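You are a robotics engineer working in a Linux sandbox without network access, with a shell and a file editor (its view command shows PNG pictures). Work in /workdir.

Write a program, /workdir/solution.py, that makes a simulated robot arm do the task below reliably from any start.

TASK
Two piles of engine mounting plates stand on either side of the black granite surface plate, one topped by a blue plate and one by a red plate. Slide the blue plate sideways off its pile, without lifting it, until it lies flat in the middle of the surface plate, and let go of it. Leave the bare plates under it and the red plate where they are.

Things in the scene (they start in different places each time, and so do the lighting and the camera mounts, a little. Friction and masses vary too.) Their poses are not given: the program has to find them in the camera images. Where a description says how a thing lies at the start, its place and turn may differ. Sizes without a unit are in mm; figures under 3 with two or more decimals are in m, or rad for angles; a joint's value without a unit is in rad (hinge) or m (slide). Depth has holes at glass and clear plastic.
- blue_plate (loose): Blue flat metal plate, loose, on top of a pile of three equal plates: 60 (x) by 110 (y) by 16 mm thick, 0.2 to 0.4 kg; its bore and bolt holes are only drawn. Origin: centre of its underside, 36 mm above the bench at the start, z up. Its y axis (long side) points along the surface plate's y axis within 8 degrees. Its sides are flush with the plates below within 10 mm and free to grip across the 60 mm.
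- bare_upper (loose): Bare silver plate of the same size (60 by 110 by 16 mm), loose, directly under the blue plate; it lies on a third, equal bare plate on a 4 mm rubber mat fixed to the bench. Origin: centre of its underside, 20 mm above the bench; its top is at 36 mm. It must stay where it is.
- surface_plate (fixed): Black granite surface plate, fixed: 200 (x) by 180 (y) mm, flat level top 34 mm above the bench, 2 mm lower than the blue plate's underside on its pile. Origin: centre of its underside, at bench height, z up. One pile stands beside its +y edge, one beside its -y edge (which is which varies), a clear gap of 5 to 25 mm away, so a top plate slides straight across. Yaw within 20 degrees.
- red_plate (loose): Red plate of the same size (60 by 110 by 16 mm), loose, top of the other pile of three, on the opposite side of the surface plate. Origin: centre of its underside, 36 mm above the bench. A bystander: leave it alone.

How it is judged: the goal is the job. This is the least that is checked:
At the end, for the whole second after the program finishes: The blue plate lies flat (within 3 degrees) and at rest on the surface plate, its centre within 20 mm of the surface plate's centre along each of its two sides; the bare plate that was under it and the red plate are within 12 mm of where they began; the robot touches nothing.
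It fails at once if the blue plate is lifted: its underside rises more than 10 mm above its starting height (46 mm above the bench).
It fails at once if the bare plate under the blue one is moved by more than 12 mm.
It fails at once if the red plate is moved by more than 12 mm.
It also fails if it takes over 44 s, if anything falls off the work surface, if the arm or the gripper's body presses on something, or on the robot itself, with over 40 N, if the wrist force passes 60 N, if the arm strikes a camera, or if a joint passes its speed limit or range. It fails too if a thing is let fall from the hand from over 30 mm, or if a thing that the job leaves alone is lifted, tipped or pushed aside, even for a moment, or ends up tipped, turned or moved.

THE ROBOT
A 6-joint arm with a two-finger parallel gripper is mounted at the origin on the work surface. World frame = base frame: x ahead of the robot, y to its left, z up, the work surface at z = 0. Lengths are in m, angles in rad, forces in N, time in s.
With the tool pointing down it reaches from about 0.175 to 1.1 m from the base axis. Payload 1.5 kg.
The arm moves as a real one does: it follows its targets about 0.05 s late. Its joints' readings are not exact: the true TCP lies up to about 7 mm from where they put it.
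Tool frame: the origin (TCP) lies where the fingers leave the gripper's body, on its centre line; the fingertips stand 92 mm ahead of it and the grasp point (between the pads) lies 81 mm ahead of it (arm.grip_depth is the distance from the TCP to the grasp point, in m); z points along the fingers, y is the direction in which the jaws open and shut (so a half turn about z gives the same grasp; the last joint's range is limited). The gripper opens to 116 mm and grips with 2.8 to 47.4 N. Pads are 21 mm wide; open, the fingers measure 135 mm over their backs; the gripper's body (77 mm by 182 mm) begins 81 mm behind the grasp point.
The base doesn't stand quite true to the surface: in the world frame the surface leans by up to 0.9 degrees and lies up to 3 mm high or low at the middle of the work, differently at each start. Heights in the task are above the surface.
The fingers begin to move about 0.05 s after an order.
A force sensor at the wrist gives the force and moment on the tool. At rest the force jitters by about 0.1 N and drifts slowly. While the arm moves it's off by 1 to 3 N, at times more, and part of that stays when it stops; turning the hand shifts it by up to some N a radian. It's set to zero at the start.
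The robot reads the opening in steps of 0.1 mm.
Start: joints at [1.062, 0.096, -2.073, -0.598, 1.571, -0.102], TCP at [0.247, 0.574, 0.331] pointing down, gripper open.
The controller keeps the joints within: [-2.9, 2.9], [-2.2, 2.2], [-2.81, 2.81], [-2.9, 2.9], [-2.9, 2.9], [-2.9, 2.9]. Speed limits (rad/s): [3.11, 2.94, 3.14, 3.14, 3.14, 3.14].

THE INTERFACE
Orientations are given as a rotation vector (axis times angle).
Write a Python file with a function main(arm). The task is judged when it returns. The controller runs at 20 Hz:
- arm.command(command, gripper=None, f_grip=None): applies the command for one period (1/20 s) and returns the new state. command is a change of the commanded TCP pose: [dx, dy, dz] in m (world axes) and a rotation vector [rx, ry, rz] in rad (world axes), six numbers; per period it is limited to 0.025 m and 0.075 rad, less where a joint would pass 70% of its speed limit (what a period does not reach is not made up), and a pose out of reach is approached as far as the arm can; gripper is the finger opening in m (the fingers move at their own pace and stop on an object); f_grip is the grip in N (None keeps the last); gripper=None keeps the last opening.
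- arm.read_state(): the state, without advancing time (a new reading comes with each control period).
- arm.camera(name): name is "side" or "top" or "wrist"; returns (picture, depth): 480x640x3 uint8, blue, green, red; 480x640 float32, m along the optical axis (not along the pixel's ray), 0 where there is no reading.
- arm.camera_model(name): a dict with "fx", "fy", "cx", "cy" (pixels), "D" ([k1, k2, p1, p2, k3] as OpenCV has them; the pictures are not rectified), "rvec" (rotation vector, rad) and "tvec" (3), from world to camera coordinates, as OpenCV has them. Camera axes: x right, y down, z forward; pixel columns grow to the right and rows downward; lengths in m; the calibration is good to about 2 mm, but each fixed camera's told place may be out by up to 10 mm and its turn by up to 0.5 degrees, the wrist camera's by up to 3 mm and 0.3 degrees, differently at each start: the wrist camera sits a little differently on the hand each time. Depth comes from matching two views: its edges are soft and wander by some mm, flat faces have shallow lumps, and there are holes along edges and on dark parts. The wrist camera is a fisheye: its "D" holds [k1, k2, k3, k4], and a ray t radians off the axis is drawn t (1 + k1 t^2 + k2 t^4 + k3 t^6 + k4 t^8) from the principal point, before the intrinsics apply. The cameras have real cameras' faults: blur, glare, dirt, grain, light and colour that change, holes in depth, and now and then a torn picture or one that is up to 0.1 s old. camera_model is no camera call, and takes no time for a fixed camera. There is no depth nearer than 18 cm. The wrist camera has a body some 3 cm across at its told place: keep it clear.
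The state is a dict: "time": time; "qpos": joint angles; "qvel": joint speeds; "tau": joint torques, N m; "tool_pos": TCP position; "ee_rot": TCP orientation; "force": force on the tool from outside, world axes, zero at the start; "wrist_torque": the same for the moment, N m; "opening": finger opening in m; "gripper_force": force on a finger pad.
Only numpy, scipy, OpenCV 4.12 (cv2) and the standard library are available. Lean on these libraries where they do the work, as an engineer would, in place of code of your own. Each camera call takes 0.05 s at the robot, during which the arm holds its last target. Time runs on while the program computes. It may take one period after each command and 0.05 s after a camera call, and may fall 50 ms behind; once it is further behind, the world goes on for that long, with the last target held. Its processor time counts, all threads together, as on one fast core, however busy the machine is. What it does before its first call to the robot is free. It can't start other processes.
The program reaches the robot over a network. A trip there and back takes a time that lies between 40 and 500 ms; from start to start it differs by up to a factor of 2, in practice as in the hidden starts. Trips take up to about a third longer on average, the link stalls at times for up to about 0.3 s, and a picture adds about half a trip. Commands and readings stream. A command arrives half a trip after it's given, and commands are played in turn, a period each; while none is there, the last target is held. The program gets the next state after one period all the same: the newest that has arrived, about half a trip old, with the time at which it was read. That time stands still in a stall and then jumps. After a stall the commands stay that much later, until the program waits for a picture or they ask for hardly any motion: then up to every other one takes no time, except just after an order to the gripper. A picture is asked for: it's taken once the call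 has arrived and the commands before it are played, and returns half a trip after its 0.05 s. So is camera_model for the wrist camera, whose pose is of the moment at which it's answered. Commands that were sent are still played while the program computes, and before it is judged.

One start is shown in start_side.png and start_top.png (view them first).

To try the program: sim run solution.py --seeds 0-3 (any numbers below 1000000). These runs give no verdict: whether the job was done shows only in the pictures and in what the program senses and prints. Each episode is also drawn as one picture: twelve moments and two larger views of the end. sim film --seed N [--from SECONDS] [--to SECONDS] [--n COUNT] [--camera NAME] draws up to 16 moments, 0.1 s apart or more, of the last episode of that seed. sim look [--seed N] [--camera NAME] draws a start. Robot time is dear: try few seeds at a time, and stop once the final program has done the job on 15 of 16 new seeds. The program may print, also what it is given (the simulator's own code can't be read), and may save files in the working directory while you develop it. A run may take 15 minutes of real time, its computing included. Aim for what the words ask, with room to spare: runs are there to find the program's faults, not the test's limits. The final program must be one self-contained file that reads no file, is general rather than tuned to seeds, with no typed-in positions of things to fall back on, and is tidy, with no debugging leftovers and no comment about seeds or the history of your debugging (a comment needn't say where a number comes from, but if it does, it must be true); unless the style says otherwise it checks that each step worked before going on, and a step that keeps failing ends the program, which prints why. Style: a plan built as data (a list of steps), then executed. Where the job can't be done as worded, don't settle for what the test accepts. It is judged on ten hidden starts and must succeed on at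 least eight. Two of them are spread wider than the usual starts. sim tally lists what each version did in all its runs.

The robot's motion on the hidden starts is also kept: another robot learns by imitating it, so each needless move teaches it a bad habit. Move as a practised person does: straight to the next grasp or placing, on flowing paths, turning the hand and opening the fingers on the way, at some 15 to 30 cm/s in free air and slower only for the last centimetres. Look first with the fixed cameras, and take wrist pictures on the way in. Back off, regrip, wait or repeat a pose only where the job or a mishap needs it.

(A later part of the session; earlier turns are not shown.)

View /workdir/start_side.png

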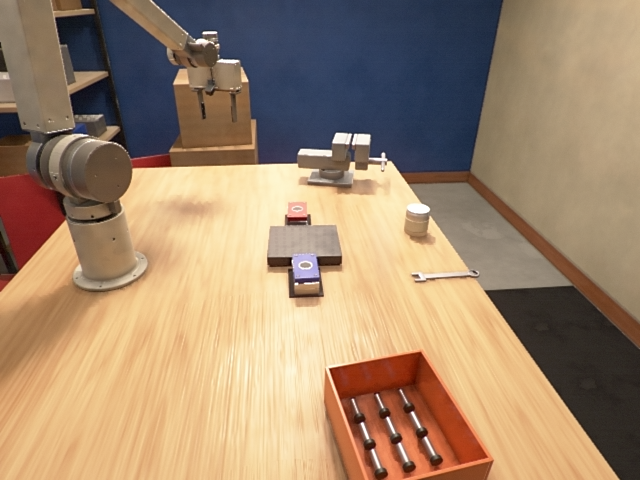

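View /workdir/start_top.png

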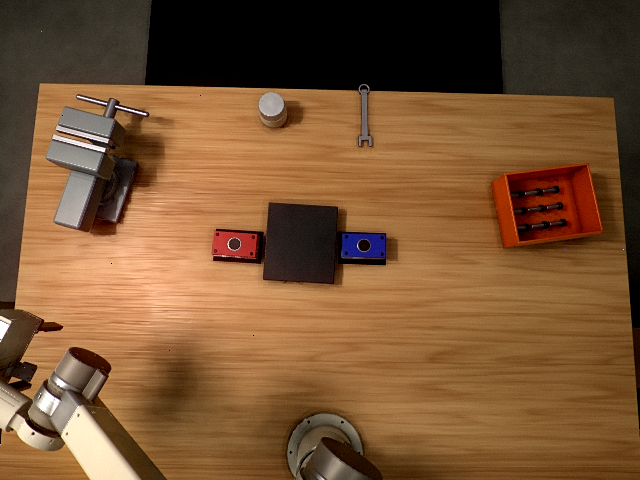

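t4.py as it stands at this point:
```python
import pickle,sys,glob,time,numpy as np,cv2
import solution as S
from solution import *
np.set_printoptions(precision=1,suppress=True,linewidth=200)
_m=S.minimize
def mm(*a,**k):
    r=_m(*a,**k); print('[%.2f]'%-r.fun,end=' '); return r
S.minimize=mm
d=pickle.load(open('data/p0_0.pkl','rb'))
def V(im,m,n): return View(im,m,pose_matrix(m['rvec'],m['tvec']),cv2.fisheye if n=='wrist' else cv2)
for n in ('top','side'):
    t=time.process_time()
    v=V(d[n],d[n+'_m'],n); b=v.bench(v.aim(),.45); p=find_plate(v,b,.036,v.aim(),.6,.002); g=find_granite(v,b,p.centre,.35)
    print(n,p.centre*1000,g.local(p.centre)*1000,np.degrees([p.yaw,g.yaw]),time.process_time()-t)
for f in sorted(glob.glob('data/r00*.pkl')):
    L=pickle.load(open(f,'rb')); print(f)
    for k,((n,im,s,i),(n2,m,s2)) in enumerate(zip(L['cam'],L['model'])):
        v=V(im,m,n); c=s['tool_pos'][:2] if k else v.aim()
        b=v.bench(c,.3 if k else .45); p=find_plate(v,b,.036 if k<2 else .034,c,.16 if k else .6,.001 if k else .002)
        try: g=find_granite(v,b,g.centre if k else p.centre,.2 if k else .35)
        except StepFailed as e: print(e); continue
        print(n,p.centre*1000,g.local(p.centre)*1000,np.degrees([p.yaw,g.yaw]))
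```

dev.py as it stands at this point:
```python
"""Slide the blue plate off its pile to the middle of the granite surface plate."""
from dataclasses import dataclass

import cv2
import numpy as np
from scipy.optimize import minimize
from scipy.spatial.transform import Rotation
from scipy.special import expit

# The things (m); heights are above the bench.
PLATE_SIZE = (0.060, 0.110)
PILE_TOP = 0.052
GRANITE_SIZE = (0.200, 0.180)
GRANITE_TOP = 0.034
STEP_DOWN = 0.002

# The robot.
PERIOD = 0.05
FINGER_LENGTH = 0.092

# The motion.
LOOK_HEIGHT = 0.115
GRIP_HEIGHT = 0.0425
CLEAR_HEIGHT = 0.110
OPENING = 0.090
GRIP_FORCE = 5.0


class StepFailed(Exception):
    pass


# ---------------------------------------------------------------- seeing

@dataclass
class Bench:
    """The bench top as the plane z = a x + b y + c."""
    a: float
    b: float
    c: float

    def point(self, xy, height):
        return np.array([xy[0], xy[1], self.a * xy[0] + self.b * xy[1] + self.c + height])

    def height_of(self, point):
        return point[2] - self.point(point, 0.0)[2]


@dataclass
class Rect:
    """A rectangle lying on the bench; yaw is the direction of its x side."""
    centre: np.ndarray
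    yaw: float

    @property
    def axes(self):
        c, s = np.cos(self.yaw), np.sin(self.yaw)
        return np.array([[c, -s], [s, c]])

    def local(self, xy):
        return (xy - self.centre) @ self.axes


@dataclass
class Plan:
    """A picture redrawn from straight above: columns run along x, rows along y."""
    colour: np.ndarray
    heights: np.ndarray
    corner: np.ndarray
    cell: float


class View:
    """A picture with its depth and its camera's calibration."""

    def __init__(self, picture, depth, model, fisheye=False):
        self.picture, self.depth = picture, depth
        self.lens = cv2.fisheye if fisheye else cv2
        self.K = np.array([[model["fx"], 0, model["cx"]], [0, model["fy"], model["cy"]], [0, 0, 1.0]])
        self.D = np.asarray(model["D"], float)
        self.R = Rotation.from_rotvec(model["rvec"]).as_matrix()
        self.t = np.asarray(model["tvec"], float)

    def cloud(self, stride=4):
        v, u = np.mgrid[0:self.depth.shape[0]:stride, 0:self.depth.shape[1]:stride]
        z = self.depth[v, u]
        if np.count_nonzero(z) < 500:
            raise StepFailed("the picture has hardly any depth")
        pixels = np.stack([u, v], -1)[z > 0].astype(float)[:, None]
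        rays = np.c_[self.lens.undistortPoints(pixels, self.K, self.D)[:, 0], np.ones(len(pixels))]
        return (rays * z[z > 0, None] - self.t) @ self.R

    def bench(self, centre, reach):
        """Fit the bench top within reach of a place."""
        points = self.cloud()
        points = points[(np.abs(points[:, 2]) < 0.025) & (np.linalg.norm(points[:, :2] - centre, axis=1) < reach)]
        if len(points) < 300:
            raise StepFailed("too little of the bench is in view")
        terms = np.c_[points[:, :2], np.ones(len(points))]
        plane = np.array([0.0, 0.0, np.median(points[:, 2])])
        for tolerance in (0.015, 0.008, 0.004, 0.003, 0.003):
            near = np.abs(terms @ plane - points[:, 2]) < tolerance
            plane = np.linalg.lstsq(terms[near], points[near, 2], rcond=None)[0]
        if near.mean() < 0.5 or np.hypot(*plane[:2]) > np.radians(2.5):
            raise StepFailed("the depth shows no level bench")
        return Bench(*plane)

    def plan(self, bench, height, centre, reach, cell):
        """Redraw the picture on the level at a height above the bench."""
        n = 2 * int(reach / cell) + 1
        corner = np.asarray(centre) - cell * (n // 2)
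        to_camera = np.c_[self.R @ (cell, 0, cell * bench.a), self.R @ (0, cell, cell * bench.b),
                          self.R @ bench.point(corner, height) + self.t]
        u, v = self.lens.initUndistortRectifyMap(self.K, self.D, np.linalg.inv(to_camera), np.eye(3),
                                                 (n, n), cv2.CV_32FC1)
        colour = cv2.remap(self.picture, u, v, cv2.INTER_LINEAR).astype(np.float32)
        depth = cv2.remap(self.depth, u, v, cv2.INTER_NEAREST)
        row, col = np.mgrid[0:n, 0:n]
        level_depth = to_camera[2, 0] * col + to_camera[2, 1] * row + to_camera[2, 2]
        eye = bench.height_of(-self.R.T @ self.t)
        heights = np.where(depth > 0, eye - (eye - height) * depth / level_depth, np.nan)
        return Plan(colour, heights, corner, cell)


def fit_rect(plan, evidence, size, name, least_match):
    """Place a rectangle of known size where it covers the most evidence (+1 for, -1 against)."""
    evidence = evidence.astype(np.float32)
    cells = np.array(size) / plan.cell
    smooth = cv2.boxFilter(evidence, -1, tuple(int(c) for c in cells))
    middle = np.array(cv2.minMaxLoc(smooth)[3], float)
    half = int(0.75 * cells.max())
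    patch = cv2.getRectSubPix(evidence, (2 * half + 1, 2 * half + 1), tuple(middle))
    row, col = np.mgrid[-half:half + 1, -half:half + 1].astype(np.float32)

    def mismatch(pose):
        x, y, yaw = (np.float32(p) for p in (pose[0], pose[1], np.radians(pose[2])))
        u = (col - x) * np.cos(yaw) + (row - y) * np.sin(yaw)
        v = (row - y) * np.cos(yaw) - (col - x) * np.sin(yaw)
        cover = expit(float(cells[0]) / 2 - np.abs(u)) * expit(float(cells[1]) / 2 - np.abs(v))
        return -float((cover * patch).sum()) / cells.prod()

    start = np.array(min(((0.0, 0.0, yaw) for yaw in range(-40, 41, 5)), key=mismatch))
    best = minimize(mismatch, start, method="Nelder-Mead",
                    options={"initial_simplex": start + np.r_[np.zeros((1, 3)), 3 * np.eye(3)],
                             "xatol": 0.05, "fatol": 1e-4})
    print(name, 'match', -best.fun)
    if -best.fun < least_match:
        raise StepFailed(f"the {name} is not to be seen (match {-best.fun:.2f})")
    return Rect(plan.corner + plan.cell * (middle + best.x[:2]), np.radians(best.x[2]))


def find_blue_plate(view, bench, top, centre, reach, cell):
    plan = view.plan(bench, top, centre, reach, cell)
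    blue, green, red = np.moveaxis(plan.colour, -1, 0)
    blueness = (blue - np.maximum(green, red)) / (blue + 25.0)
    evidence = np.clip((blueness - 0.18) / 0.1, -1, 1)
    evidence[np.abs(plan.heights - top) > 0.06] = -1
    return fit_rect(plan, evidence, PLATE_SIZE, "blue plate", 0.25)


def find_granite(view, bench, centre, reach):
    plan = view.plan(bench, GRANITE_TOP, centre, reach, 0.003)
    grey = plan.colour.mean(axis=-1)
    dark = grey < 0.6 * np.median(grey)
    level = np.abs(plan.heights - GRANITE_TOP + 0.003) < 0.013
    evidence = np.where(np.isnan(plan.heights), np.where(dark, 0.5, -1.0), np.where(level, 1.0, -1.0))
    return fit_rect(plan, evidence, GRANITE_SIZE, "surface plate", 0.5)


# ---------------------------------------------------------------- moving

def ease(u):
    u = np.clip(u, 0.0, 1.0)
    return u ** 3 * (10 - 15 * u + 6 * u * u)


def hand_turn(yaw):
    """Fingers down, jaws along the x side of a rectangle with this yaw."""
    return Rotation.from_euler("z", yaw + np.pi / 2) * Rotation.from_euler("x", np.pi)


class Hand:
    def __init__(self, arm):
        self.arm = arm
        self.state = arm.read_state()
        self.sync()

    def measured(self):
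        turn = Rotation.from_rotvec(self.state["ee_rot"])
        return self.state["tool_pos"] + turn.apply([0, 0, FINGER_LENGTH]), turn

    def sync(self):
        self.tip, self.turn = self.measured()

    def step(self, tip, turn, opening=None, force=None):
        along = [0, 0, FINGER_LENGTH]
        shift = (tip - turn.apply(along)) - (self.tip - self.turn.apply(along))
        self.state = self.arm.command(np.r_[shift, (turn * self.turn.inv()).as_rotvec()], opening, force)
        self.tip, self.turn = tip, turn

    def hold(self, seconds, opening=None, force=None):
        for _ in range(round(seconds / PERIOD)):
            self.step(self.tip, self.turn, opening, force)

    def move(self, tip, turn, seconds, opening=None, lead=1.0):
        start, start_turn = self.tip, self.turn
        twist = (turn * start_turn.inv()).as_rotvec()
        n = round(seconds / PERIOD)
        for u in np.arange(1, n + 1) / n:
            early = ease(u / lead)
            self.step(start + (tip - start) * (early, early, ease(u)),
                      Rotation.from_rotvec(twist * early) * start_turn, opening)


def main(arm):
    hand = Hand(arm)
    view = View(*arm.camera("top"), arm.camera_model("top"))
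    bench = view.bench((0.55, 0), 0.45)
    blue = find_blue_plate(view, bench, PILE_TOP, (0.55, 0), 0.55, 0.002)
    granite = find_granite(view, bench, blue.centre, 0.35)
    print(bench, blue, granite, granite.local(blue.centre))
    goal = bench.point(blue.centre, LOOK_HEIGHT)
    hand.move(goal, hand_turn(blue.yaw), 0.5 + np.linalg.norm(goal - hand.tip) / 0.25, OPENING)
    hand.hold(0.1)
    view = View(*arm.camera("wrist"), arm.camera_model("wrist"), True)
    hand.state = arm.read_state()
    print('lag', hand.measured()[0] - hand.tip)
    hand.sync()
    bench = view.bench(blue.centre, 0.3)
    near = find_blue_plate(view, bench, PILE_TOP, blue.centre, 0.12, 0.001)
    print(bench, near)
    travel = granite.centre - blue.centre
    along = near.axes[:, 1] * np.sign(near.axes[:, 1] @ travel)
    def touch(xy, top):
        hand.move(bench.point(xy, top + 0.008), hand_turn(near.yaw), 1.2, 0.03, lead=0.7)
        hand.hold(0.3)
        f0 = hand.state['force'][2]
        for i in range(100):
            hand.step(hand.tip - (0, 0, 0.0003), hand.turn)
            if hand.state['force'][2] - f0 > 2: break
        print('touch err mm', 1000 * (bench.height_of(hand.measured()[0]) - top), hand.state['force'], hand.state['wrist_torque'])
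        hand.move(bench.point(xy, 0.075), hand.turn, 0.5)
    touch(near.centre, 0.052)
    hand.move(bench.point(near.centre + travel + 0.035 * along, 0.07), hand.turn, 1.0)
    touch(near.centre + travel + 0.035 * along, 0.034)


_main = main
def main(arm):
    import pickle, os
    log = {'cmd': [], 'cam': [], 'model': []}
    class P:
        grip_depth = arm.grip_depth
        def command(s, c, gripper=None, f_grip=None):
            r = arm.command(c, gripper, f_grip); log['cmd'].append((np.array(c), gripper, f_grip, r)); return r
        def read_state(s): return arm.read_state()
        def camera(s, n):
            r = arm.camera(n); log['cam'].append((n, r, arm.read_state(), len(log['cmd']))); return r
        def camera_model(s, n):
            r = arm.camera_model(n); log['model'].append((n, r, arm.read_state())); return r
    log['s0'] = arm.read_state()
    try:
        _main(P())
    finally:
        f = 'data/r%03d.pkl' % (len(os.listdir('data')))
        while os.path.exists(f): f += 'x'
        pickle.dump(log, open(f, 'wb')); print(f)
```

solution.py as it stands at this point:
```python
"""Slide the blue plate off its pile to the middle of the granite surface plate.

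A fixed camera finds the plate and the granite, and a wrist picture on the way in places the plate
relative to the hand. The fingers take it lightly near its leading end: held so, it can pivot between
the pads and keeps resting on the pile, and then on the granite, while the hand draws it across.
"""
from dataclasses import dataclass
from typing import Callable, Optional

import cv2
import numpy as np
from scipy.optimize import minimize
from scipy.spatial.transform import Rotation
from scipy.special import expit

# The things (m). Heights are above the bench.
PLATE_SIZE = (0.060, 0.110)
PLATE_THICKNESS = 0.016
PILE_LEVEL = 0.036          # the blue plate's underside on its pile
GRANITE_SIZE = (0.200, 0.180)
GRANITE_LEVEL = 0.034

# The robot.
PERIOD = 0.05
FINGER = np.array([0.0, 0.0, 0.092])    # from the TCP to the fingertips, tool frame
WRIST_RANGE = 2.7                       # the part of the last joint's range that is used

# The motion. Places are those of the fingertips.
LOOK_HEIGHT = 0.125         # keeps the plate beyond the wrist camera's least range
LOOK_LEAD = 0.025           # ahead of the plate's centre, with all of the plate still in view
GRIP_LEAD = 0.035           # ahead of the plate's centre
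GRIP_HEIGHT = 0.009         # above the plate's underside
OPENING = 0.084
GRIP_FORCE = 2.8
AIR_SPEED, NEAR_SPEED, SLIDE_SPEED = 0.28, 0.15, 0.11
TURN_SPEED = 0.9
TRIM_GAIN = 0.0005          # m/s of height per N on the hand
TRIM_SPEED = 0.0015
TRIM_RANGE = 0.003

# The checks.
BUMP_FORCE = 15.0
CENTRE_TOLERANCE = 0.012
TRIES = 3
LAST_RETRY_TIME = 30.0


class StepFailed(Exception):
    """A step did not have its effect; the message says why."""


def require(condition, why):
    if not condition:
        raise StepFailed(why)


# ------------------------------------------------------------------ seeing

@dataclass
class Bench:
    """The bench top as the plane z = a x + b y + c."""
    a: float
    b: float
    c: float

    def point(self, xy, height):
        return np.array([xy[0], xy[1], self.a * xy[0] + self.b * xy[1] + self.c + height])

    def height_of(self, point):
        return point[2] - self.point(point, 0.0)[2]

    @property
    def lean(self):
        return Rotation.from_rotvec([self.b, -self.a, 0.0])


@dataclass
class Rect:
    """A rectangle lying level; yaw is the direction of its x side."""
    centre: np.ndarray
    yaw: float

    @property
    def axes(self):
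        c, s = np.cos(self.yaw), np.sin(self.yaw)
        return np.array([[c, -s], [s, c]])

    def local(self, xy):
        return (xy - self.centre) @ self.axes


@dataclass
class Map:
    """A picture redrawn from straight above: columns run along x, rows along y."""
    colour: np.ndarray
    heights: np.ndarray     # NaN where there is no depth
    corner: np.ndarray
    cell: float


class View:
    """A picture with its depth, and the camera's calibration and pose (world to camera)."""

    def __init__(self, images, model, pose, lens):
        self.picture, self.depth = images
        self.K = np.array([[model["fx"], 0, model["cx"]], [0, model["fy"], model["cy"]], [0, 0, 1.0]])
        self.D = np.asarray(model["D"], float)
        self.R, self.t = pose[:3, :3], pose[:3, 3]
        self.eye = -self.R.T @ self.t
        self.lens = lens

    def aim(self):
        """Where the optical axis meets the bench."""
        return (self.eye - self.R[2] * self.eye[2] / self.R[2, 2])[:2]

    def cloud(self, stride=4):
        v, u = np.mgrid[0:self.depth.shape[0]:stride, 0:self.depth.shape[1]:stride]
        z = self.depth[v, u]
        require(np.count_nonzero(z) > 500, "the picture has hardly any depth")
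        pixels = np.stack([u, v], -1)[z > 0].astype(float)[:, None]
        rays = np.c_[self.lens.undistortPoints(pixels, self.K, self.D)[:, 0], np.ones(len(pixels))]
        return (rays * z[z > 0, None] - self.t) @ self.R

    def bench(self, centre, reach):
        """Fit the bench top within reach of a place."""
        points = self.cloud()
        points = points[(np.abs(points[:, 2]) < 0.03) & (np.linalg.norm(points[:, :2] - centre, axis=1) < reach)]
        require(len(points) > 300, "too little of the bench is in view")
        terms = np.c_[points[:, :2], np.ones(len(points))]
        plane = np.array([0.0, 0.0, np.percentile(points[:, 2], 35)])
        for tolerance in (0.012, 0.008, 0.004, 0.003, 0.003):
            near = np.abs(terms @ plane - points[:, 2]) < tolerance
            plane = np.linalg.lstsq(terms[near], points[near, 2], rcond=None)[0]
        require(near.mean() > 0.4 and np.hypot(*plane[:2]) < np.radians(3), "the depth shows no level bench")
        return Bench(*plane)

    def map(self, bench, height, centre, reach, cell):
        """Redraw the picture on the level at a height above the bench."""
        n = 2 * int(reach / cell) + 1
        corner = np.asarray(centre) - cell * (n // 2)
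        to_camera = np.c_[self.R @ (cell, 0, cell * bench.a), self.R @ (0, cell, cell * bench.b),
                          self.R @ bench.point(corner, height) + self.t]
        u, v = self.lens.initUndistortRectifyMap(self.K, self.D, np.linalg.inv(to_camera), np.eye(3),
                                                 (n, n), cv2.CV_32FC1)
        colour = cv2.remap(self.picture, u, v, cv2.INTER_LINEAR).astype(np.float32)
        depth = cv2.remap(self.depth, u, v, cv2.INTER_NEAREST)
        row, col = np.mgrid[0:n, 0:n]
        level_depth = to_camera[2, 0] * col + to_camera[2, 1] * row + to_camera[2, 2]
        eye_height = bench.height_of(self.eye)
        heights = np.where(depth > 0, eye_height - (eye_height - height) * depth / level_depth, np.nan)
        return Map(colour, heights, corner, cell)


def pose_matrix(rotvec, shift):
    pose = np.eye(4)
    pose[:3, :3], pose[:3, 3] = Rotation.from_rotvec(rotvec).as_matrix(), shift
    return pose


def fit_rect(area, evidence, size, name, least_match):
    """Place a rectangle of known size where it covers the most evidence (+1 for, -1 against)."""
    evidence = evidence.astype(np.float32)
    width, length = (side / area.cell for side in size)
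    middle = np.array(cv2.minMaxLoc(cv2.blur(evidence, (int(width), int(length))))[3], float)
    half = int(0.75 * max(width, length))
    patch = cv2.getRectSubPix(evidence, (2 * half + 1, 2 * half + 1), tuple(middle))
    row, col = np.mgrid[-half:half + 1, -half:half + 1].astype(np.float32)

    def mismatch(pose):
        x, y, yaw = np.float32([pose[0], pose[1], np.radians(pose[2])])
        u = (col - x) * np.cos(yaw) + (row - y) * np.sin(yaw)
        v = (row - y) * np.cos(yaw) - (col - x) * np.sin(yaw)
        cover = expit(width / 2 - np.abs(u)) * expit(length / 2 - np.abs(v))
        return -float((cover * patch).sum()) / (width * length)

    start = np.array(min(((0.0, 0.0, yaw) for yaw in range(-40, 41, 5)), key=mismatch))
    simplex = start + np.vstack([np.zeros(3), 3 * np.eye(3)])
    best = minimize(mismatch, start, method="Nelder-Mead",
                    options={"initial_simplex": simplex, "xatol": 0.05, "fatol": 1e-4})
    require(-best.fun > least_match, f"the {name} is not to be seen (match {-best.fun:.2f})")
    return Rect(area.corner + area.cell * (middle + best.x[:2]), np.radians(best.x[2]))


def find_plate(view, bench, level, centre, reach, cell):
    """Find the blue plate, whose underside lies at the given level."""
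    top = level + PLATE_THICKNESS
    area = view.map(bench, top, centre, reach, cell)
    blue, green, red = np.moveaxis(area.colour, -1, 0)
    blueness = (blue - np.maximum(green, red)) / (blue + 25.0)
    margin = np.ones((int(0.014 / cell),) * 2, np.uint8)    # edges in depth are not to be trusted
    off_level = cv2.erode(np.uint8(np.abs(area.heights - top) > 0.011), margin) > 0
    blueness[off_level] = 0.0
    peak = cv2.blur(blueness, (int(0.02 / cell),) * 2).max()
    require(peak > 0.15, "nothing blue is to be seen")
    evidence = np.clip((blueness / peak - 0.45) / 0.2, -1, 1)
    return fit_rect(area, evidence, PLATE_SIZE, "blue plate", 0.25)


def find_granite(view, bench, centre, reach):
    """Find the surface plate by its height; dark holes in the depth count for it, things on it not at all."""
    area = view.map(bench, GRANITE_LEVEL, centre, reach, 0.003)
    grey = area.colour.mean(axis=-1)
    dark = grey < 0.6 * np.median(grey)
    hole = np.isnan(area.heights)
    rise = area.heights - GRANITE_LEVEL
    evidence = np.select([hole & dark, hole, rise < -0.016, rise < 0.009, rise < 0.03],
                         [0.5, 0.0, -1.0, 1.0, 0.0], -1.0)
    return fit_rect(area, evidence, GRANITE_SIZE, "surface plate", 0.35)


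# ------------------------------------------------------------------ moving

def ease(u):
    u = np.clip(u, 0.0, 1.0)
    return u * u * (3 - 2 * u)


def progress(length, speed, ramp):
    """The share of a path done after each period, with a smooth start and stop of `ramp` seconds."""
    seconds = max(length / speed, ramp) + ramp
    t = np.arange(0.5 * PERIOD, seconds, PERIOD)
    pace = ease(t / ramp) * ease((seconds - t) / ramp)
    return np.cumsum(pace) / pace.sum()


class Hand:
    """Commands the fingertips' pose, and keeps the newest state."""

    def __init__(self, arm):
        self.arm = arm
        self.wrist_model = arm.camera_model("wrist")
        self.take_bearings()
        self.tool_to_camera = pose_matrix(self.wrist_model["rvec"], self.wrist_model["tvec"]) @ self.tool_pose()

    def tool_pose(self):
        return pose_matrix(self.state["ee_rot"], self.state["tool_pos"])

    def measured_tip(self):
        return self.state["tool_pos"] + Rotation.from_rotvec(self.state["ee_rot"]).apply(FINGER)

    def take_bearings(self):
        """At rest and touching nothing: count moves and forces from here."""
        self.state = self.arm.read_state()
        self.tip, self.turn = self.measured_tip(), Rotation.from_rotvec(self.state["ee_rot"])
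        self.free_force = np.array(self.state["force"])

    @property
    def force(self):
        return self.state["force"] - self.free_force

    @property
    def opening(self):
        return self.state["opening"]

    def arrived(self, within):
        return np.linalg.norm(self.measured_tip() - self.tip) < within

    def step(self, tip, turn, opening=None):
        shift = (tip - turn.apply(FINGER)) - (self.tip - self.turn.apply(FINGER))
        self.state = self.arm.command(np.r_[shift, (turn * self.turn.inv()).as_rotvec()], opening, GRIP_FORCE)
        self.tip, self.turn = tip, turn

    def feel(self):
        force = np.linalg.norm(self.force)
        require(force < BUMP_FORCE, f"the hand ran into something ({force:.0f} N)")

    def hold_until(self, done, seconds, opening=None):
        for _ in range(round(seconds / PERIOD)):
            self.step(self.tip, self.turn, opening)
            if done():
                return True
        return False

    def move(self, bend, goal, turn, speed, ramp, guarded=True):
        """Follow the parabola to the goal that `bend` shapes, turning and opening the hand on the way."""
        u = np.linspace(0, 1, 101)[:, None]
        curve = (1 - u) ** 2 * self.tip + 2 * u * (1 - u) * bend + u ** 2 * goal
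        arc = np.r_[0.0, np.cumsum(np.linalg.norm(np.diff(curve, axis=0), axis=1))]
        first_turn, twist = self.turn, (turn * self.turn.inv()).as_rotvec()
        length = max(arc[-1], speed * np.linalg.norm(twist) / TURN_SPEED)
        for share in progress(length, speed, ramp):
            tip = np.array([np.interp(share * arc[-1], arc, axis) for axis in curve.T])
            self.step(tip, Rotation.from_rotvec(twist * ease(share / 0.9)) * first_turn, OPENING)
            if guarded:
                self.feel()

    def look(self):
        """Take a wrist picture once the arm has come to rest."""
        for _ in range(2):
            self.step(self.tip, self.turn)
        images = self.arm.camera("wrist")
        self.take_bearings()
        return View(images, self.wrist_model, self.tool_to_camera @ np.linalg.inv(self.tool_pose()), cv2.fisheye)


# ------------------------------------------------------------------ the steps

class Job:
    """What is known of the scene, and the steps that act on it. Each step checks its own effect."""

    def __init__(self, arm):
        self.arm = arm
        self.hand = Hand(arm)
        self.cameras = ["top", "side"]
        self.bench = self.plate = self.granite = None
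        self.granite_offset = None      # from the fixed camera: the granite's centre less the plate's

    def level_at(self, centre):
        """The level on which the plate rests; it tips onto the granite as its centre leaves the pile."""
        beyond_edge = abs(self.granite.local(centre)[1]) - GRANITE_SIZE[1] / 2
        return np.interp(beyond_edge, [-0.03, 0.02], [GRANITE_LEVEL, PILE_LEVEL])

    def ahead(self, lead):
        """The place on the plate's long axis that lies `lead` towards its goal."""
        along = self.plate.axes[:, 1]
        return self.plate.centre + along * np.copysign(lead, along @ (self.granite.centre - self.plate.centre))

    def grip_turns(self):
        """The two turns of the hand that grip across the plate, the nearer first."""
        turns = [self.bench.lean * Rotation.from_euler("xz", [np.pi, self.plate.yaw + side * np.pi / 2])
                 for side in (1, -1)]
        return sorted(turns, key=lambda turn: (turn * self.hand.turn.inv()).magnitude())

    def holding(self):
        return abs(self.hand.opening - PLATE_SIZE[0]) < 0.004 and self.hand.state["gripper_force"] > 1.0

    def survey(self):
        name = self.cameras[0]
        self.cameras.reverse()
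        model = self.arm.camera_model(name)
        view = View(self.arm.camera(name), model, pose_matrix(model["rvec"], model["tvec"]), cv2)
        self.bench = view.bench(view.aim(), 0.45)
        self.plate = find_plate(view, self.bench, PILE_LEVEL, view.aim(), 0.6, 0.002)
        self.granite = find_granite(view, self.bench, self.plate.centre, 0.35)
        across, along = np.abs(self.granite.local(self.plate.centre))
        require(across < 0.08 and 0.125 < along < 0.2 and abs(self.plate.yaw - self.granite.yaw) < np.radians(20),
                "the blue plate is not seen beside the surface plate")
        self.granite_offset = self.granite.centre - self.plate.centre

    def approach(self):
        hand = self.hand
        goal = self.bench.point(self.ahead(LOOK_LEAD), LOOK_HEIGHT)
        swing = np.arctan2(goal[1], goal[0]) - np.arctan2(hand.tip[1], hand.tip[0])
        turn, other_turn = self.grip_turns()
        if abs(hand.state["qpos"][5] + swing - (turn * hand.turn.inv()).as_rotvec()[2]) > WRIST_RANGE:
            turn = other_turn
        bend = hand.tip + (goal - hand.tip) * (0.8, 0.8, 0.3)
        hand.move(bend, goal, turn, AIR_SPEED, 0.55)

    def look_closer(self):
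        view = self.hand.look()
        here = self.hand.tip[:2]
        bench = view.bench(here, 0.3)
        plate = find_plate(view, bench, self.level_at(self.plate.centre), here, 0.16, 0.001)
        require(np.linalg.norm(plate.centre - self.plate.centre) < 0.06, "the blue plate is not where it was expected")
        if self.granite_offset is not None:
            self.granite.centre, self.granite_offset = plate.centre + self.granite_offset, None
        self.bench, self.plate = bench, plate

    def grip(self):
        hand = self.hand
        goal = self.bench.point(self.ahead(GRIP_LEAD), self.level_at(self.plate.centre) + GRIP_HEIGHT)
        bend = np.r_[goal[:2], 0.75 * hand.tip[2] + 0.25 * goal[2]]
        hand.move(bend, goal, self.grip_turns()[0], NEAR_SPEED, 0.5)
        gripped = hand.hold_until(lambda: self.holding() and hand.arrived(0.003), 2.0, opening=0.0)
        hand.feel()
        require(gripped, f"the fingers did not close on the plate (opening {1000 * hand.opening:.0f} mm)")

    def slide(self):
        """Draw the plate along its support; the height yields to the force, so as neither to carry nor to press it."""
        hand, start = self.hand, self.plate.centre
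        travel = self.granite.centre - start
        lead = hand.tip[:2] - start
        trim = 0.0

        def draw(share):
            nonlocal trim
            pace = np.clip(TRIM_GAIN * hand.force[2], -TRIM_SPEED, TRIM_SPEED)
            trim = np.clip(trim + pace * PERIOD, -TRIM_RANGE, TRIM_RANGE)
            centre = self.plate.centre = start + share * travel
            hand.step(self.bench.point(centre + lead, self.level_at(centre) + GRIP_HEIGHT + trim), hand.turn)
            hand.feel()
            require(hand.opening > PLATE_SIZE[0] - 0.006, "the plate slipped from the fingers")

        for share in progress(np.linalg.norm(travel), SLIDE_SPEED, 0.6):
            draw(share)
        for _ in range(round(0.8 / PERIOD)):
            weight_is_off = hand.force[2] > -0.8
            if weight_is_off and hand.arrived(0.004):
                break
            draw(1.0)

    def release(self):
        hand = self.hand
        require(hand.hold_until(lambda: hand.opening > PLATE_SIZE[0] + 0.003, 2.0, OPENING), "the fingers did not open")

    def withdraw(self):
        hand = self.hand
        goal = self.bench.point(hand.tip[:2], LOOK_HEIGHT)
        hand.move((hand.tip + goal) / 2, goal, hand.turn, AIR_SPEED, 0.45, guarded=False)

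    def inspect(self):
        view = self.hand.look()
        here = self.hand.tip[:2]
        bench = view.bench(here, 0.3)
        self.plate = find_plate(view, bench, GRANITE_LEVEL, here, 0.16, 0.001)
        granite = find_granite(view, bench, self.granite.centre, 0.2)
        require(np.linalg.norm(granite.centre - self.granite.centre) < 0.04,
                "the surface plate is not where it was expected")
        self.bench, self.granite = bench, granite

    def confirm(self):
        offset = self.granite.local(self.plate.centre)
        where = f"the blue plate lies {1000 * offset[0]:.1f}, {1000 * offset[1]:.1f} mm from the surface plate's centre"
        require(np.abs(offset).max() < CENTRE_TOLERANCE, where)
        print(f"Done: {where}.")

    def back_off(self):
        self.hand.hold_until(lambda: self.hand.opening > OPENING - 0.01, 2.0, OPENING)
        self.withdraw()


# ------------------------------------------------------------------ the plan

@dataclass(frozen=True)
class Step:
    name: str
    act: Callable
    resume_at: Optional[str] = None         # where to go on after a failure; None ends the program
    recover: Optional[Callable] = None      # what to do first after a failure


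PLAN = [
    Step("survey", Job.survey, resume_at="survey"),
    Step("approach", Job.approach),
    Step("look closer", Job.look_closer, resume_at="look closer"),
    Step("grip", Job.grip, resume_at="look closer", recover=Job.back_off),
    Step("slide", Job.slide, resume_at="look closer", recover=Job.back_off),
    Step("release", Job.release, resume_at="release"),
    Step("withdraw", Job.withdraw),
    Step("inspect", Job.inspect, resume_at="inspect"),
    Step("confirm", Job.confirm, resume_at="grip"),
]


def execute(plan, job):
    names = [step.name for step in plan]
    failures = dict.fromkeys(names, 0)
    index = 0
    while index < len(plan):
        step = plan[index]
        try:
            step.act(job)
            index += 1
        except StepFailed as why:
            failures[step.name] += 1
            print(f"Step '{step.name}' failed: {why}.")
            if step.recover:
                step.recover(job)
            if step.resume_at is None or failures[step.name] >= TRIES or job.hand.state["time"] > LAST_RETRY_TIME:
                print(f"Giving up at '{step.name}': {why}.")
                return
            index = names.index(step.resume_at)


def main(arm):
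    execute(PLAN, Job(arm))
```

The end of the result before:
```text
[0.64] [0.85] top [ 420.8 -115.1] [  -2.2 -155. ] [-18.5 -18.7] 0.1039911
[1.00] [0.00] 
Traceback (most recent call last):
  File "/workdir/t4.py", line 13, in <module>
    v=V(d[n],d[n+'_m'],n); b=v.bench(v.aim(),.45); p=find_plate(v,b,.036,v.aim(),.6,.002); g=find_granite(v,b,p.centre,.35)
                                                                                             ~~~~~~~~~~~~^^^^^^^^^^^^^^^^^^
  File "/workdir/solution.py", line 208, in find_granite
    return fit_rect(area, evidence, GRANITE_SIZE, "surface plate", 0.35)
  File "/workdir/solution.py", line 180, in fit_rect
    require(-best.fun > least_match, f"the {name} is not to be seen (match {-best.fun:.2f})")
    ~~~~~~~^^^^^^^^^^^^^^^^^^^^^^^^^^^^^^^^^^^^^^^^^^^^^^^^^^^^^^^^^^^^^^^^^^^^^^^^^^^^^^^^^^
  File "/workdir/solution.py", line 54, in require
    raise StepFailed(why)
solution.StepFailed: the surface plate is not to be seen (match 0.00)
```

```bash
cd /workdir; cat > t5.py <<'E'
import pickle,numpy as np,cv2
from solution import *
d=pickle.load(open('data/p0_0.pkl','rb'))
m=d['side_m']; v=View(d['side'],m,pose_matrix(m['rvec'],m['tvec']),cv2); b=v.bench(v.aim(),.45)
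p=v.map(b,.052,v.aim(),.6,.002); print(find_plate(v,b,.036,v.aim(),.6,.002),p.corner)
h=cv2.applyColorMap(np.uint8(np.clip(np.nan_to_num(p.heights)*3500+40,0,255)),cv2.COLORMAP_JET);h[np.isnan(p.heights)]=0
cv2.imwrite('m.png',np.hstack([p.colour.astype(np.uint8),h]))
E
python3 t5.py
```

View /workdir/m.png

```text
Rect(centre=array([1.15108722, 0.56840364]), yaw=np.float64(-0.05234853653405031)) [-0.05720327 -0.47249022]
```

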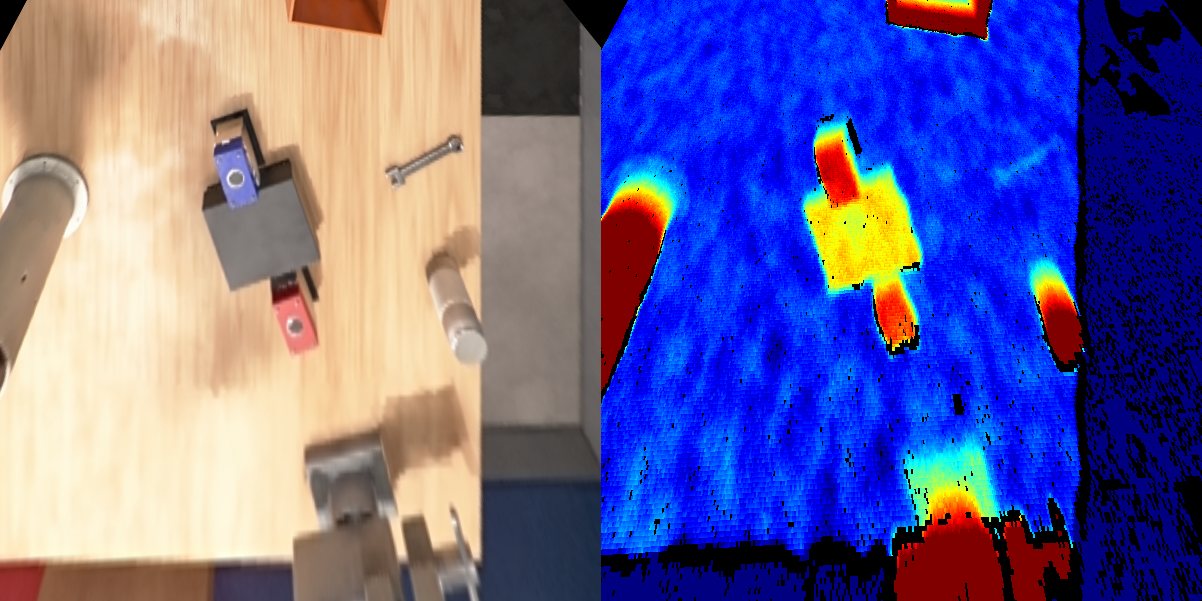

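```bash
cd /workdir; python3 - <<'E'
s=open('solution.py').read()
a=s.index("    margin = np.ones"); b=s.index("    peak = cv2.blur")
s=s[:a]+'''    # Depth has holes and soft edges: it rules a place out only where no reading nearby is at the right height.
    nearby = np.ones((int(0.016 / cell),) * 2, np.uint8)
    error = np.abs(area.heights - top)
    wrong, right = (cv2.dilate(np.uint8(mask), nearby) > 0 for mask in (error > 0.011, error <= 0.011))
    blueness[wrong & ~right] = 0.0
'''+s[b:]
open('solution.py','w').write(s)
E
python3 t4.py
```

```text
[0.64] [0.85] top [ 420.8 -115.1] [  -2.1 -154.9] [-18.5 -18.7] 0.07711005599999998
[0.60] [0.93] side [ 414.2 -123.2] [  -1.7 -161. ] [-17.7 -18.8] 0.07661966400000009
data/r001.pkl
[0.68] [0.89] top [ 661.5 -126.5] [  -0.2 -162.3] [19.6 18.5]
[0.61] [0.91] wrist [ 661.6 -140.1] [   2.8 -162.7] [20.6 18.7]
[0.64] [0.59] wrist [610.   12.4] [0.6 0.2] [20.5 18.3]
data/r002.pkl
[0.64] [0.85] top [ 420.8 -115.1] [  -2.1 -154.9] [-18.5 -18.7]
[0.60] [0.92] wrist [ 411.  -115.7] [   1.7 -154.6] [-17.  -18.8]
[0.62] [0.61] wrist [463.5  29.7] [2.6 2.9] [-17.3 -18.7]
data/r003.pkl
[0.64] [0.85] top [ 420.8 -115.1] [  -2.1 -154.9] [-18.5 -18.7]
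[0.60] [0.92] wrist [ 411.  -115.7] [   1.7 -154.6] [-17.  -18.8]
[0.63] [0.54] wrist [462.9  29.5] [1.4 0.4] [-17.  -18.7]
data/r004.pkl
[0.71] [0.91] top [523.2 111.3] [-19.  159.7] [-10.1  -8.6]
[0.62] [0.15] the surface plate is not to be seen (match 0.15)
[0.62] [0.63] wrist [513.8 -41.1] [-0.2  5. ] [-8.7 -8.1]
data/r005.pkl
[0.71] [0.91] top [523.2 111.3] [-19.  159.7] [-10.1  -8.6]
[0.62] [0.15] the surface plate is not to be seen (match 0.15)
data/r006.pkl
[0.66] [0.85] top [668.9 -61.4] [  17.9 -157.6] [-18.4 -18.1]
[0.61] [0.92] wrist [672.4 -59.2] [  19.  -158.5] [-17.4 -15.9]
data/r007.pkl
[0.62] [0.82] top [ 394.  -298.7] [ -10.7 -153.8] [-18.6 -15.6]
[0.60] [0.92] wrist [ 381.6 -300.4] [  -7.5 -156.1] [-18.2 -15.7]
data/r008.pkl
[0.61] [0.86] top [ 623.1 -252.6] [   7.8 -165.1] [3.9 4.1]
[0.61] [0.92] wrist [ 617.3 -243.6] [  13.9 -163.5] [4.8 3.9]
data/r009.pkl
[0.63] [0.81] top [523.7 184.8] [ 16.  158.2] [-4.  -5.4]
[0.63] [0.16] the surface plate is not to be seen (match 0.16)
```

```bash
cd /workdir; python3 - <<'E'
s=open('wrap.txt').read()
s=s.replace("        _main(P())\n","""        p = P(); _main(p)
        log['n'] = len(log['cmd']); print('finished at', arm.read_state()['time'])
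        w = [c for c in log['cam'] if c[0] == 'wrist']
        d = w[0][2]['tool_pos'] - arm.read_state()['tool_pos']
        for k in np.diff(np.r_[0, progress(0.17, 0.3, 0.4)]): p.command(np.r_[d * k, 0, 0, 0])
        for k in range(5): p.command(np.zeros(6))
        p.camera('wrist')
""")
open('wrap2.txt','w').write(s)
E
cat > rep.py <<'E'
import pickle,sys,numpy as np,cv2
from solution import *
np.set_printoptions(precision=1,suppress=True,linewidth=250)
rows=[]
for f in sys.argv[1:]:
    L=pickle.load(open(f,'rb')); _,m,s0=[x for x in L['model'] if x[0]=='wrist'][0]
    T=pose_matrix(m['rvec'],m['tvec'])@pose_matrix(s0['ee_rot'],s0['tool_pos'])
    W=[c for c in L['cam'] if c[0]=='wrist']
    V=[View(c[1],m,T@np.linalg.inv(pose_matrix(c[2]['ee_rot'],c[2]['tool_pos'])),cv2.fisheye) for c in W]
    h=W[0][2]['tool_pos'][:2]; b=V[0].bench(h,.3); p=find_plate(V[0],b,.036,h,.16,.001)
    ims=[]
    for v in (V[0],V[-1]):
        a=v.map(b,.036,p.centre,.085,.0005).colour; a=np.uint8(np.clip(a*150/np.median(a),0,255))
        c=(p.centre+np.array([[1,1],[1,-1],[-1,-1],[-1,1]])*np.array(PLATE_SIZE)/2@p.axes.T-p.centre)/.0005+170
        cv2.polylines(a,[np.int32(c)],True,(0,255,0),1); ims.append(a)
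    cv2.putText(ims[0],f[5:9],(5,20),0,.7,(0,0,255),2); rows.append(np.vstack(ims))
    f0=W[0][2]['force']; S=[c[3] for c in L['cmd'] if c[3]['gripper_force']>1]
    print(f,'Fz',np.array([s['force'][2]-f0[2] for s in S[::2]]))
    print('          Fh',np.array([np.linalg.norm((s['force']-f0)[:2]) for s in S[::2]]),'maxgrip',max(s['gripper_force'] for s in S).__round__(1))
cv2.imwrite('m.png',np.hstack(rows))
E
cat solution.py wrap2.txt > dev.py; sim run dev.py --seeds 2,4,5,6,11
```

```text
seed 2: ran (12.47 s, 0.11 s of it while the program computed)
  peaks (forces smoothed over 0.04 s; joint_speed as a share of its limit): {'wrist_N': 1.84, 'joint_speed': 0.28}
  printed:
    Done: the blue plate lies 2.9, -0.9 mm from the surface plate's centre.
    finished at 9.8083
    data/r013.pkl
seed 4: ran (11.42 s, 0.1 s of it while the program computed)
  peaks (forces smoothed over 0.04 s; joint_speed as a share of its limit): {'wrist_N': 1.66, 'joint_speed': 0.19}
  printed:
    Done: the blue plate lies 3.7, 0.1 mm from the surface plate's centre.
    finished at 8.7833
    data/r011.pkl
seed 5: ran (11.36 s)
  peaks (forces smoothed over 0.04 s; joint_speed as a share of its limit): {'wrist_N': 5.45, 'joint_speed': 0.24}
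  printed:
    Done: the blue plate lies 1.8, 2.1 mm from the surface plate's centre.
    finished at 8.6917
    data/r012.pkl
seed 6: ran (10.21 s, 0.05 s of it while the program computed)
  peaks (forces smoothed over 0.04 s; joint_speed as a share of its limit): {'wrist_N': 2.48, 'joint_speed': 0.27}
  printed:
    Done: the blue plate lies 2.3, 1.3 mm from the surface plate's centre.
    finished at 7.575
    data/r010.pkl
seed 11: ran (9.81 s, 0.05 s of it while the program computed)
  peaks (forces smoothed over 0.04 s; joint_speed as a share of its limit): {'wrist_N': 2.21, 'joint_speed': 0.24}
  printed:
    Done: the blue plate lies 3.0, 1.5 mm from the surface plate's centre.
    finished at 7.175
    data/r014.pkl
seed 2 drawn, picture: /workdir/pics/film_15_2.png
seed 4 drawn, picture: /workdir/pics/film_15_4.png
seed 5 drawn, picture: /workdir/pics/film_15_5.png
seed 6 drawn, picture: /workdir/pics/film_15_6.png
seed 11 drawn, picture: /workdir/pics/film_15_11.png
5 run
```

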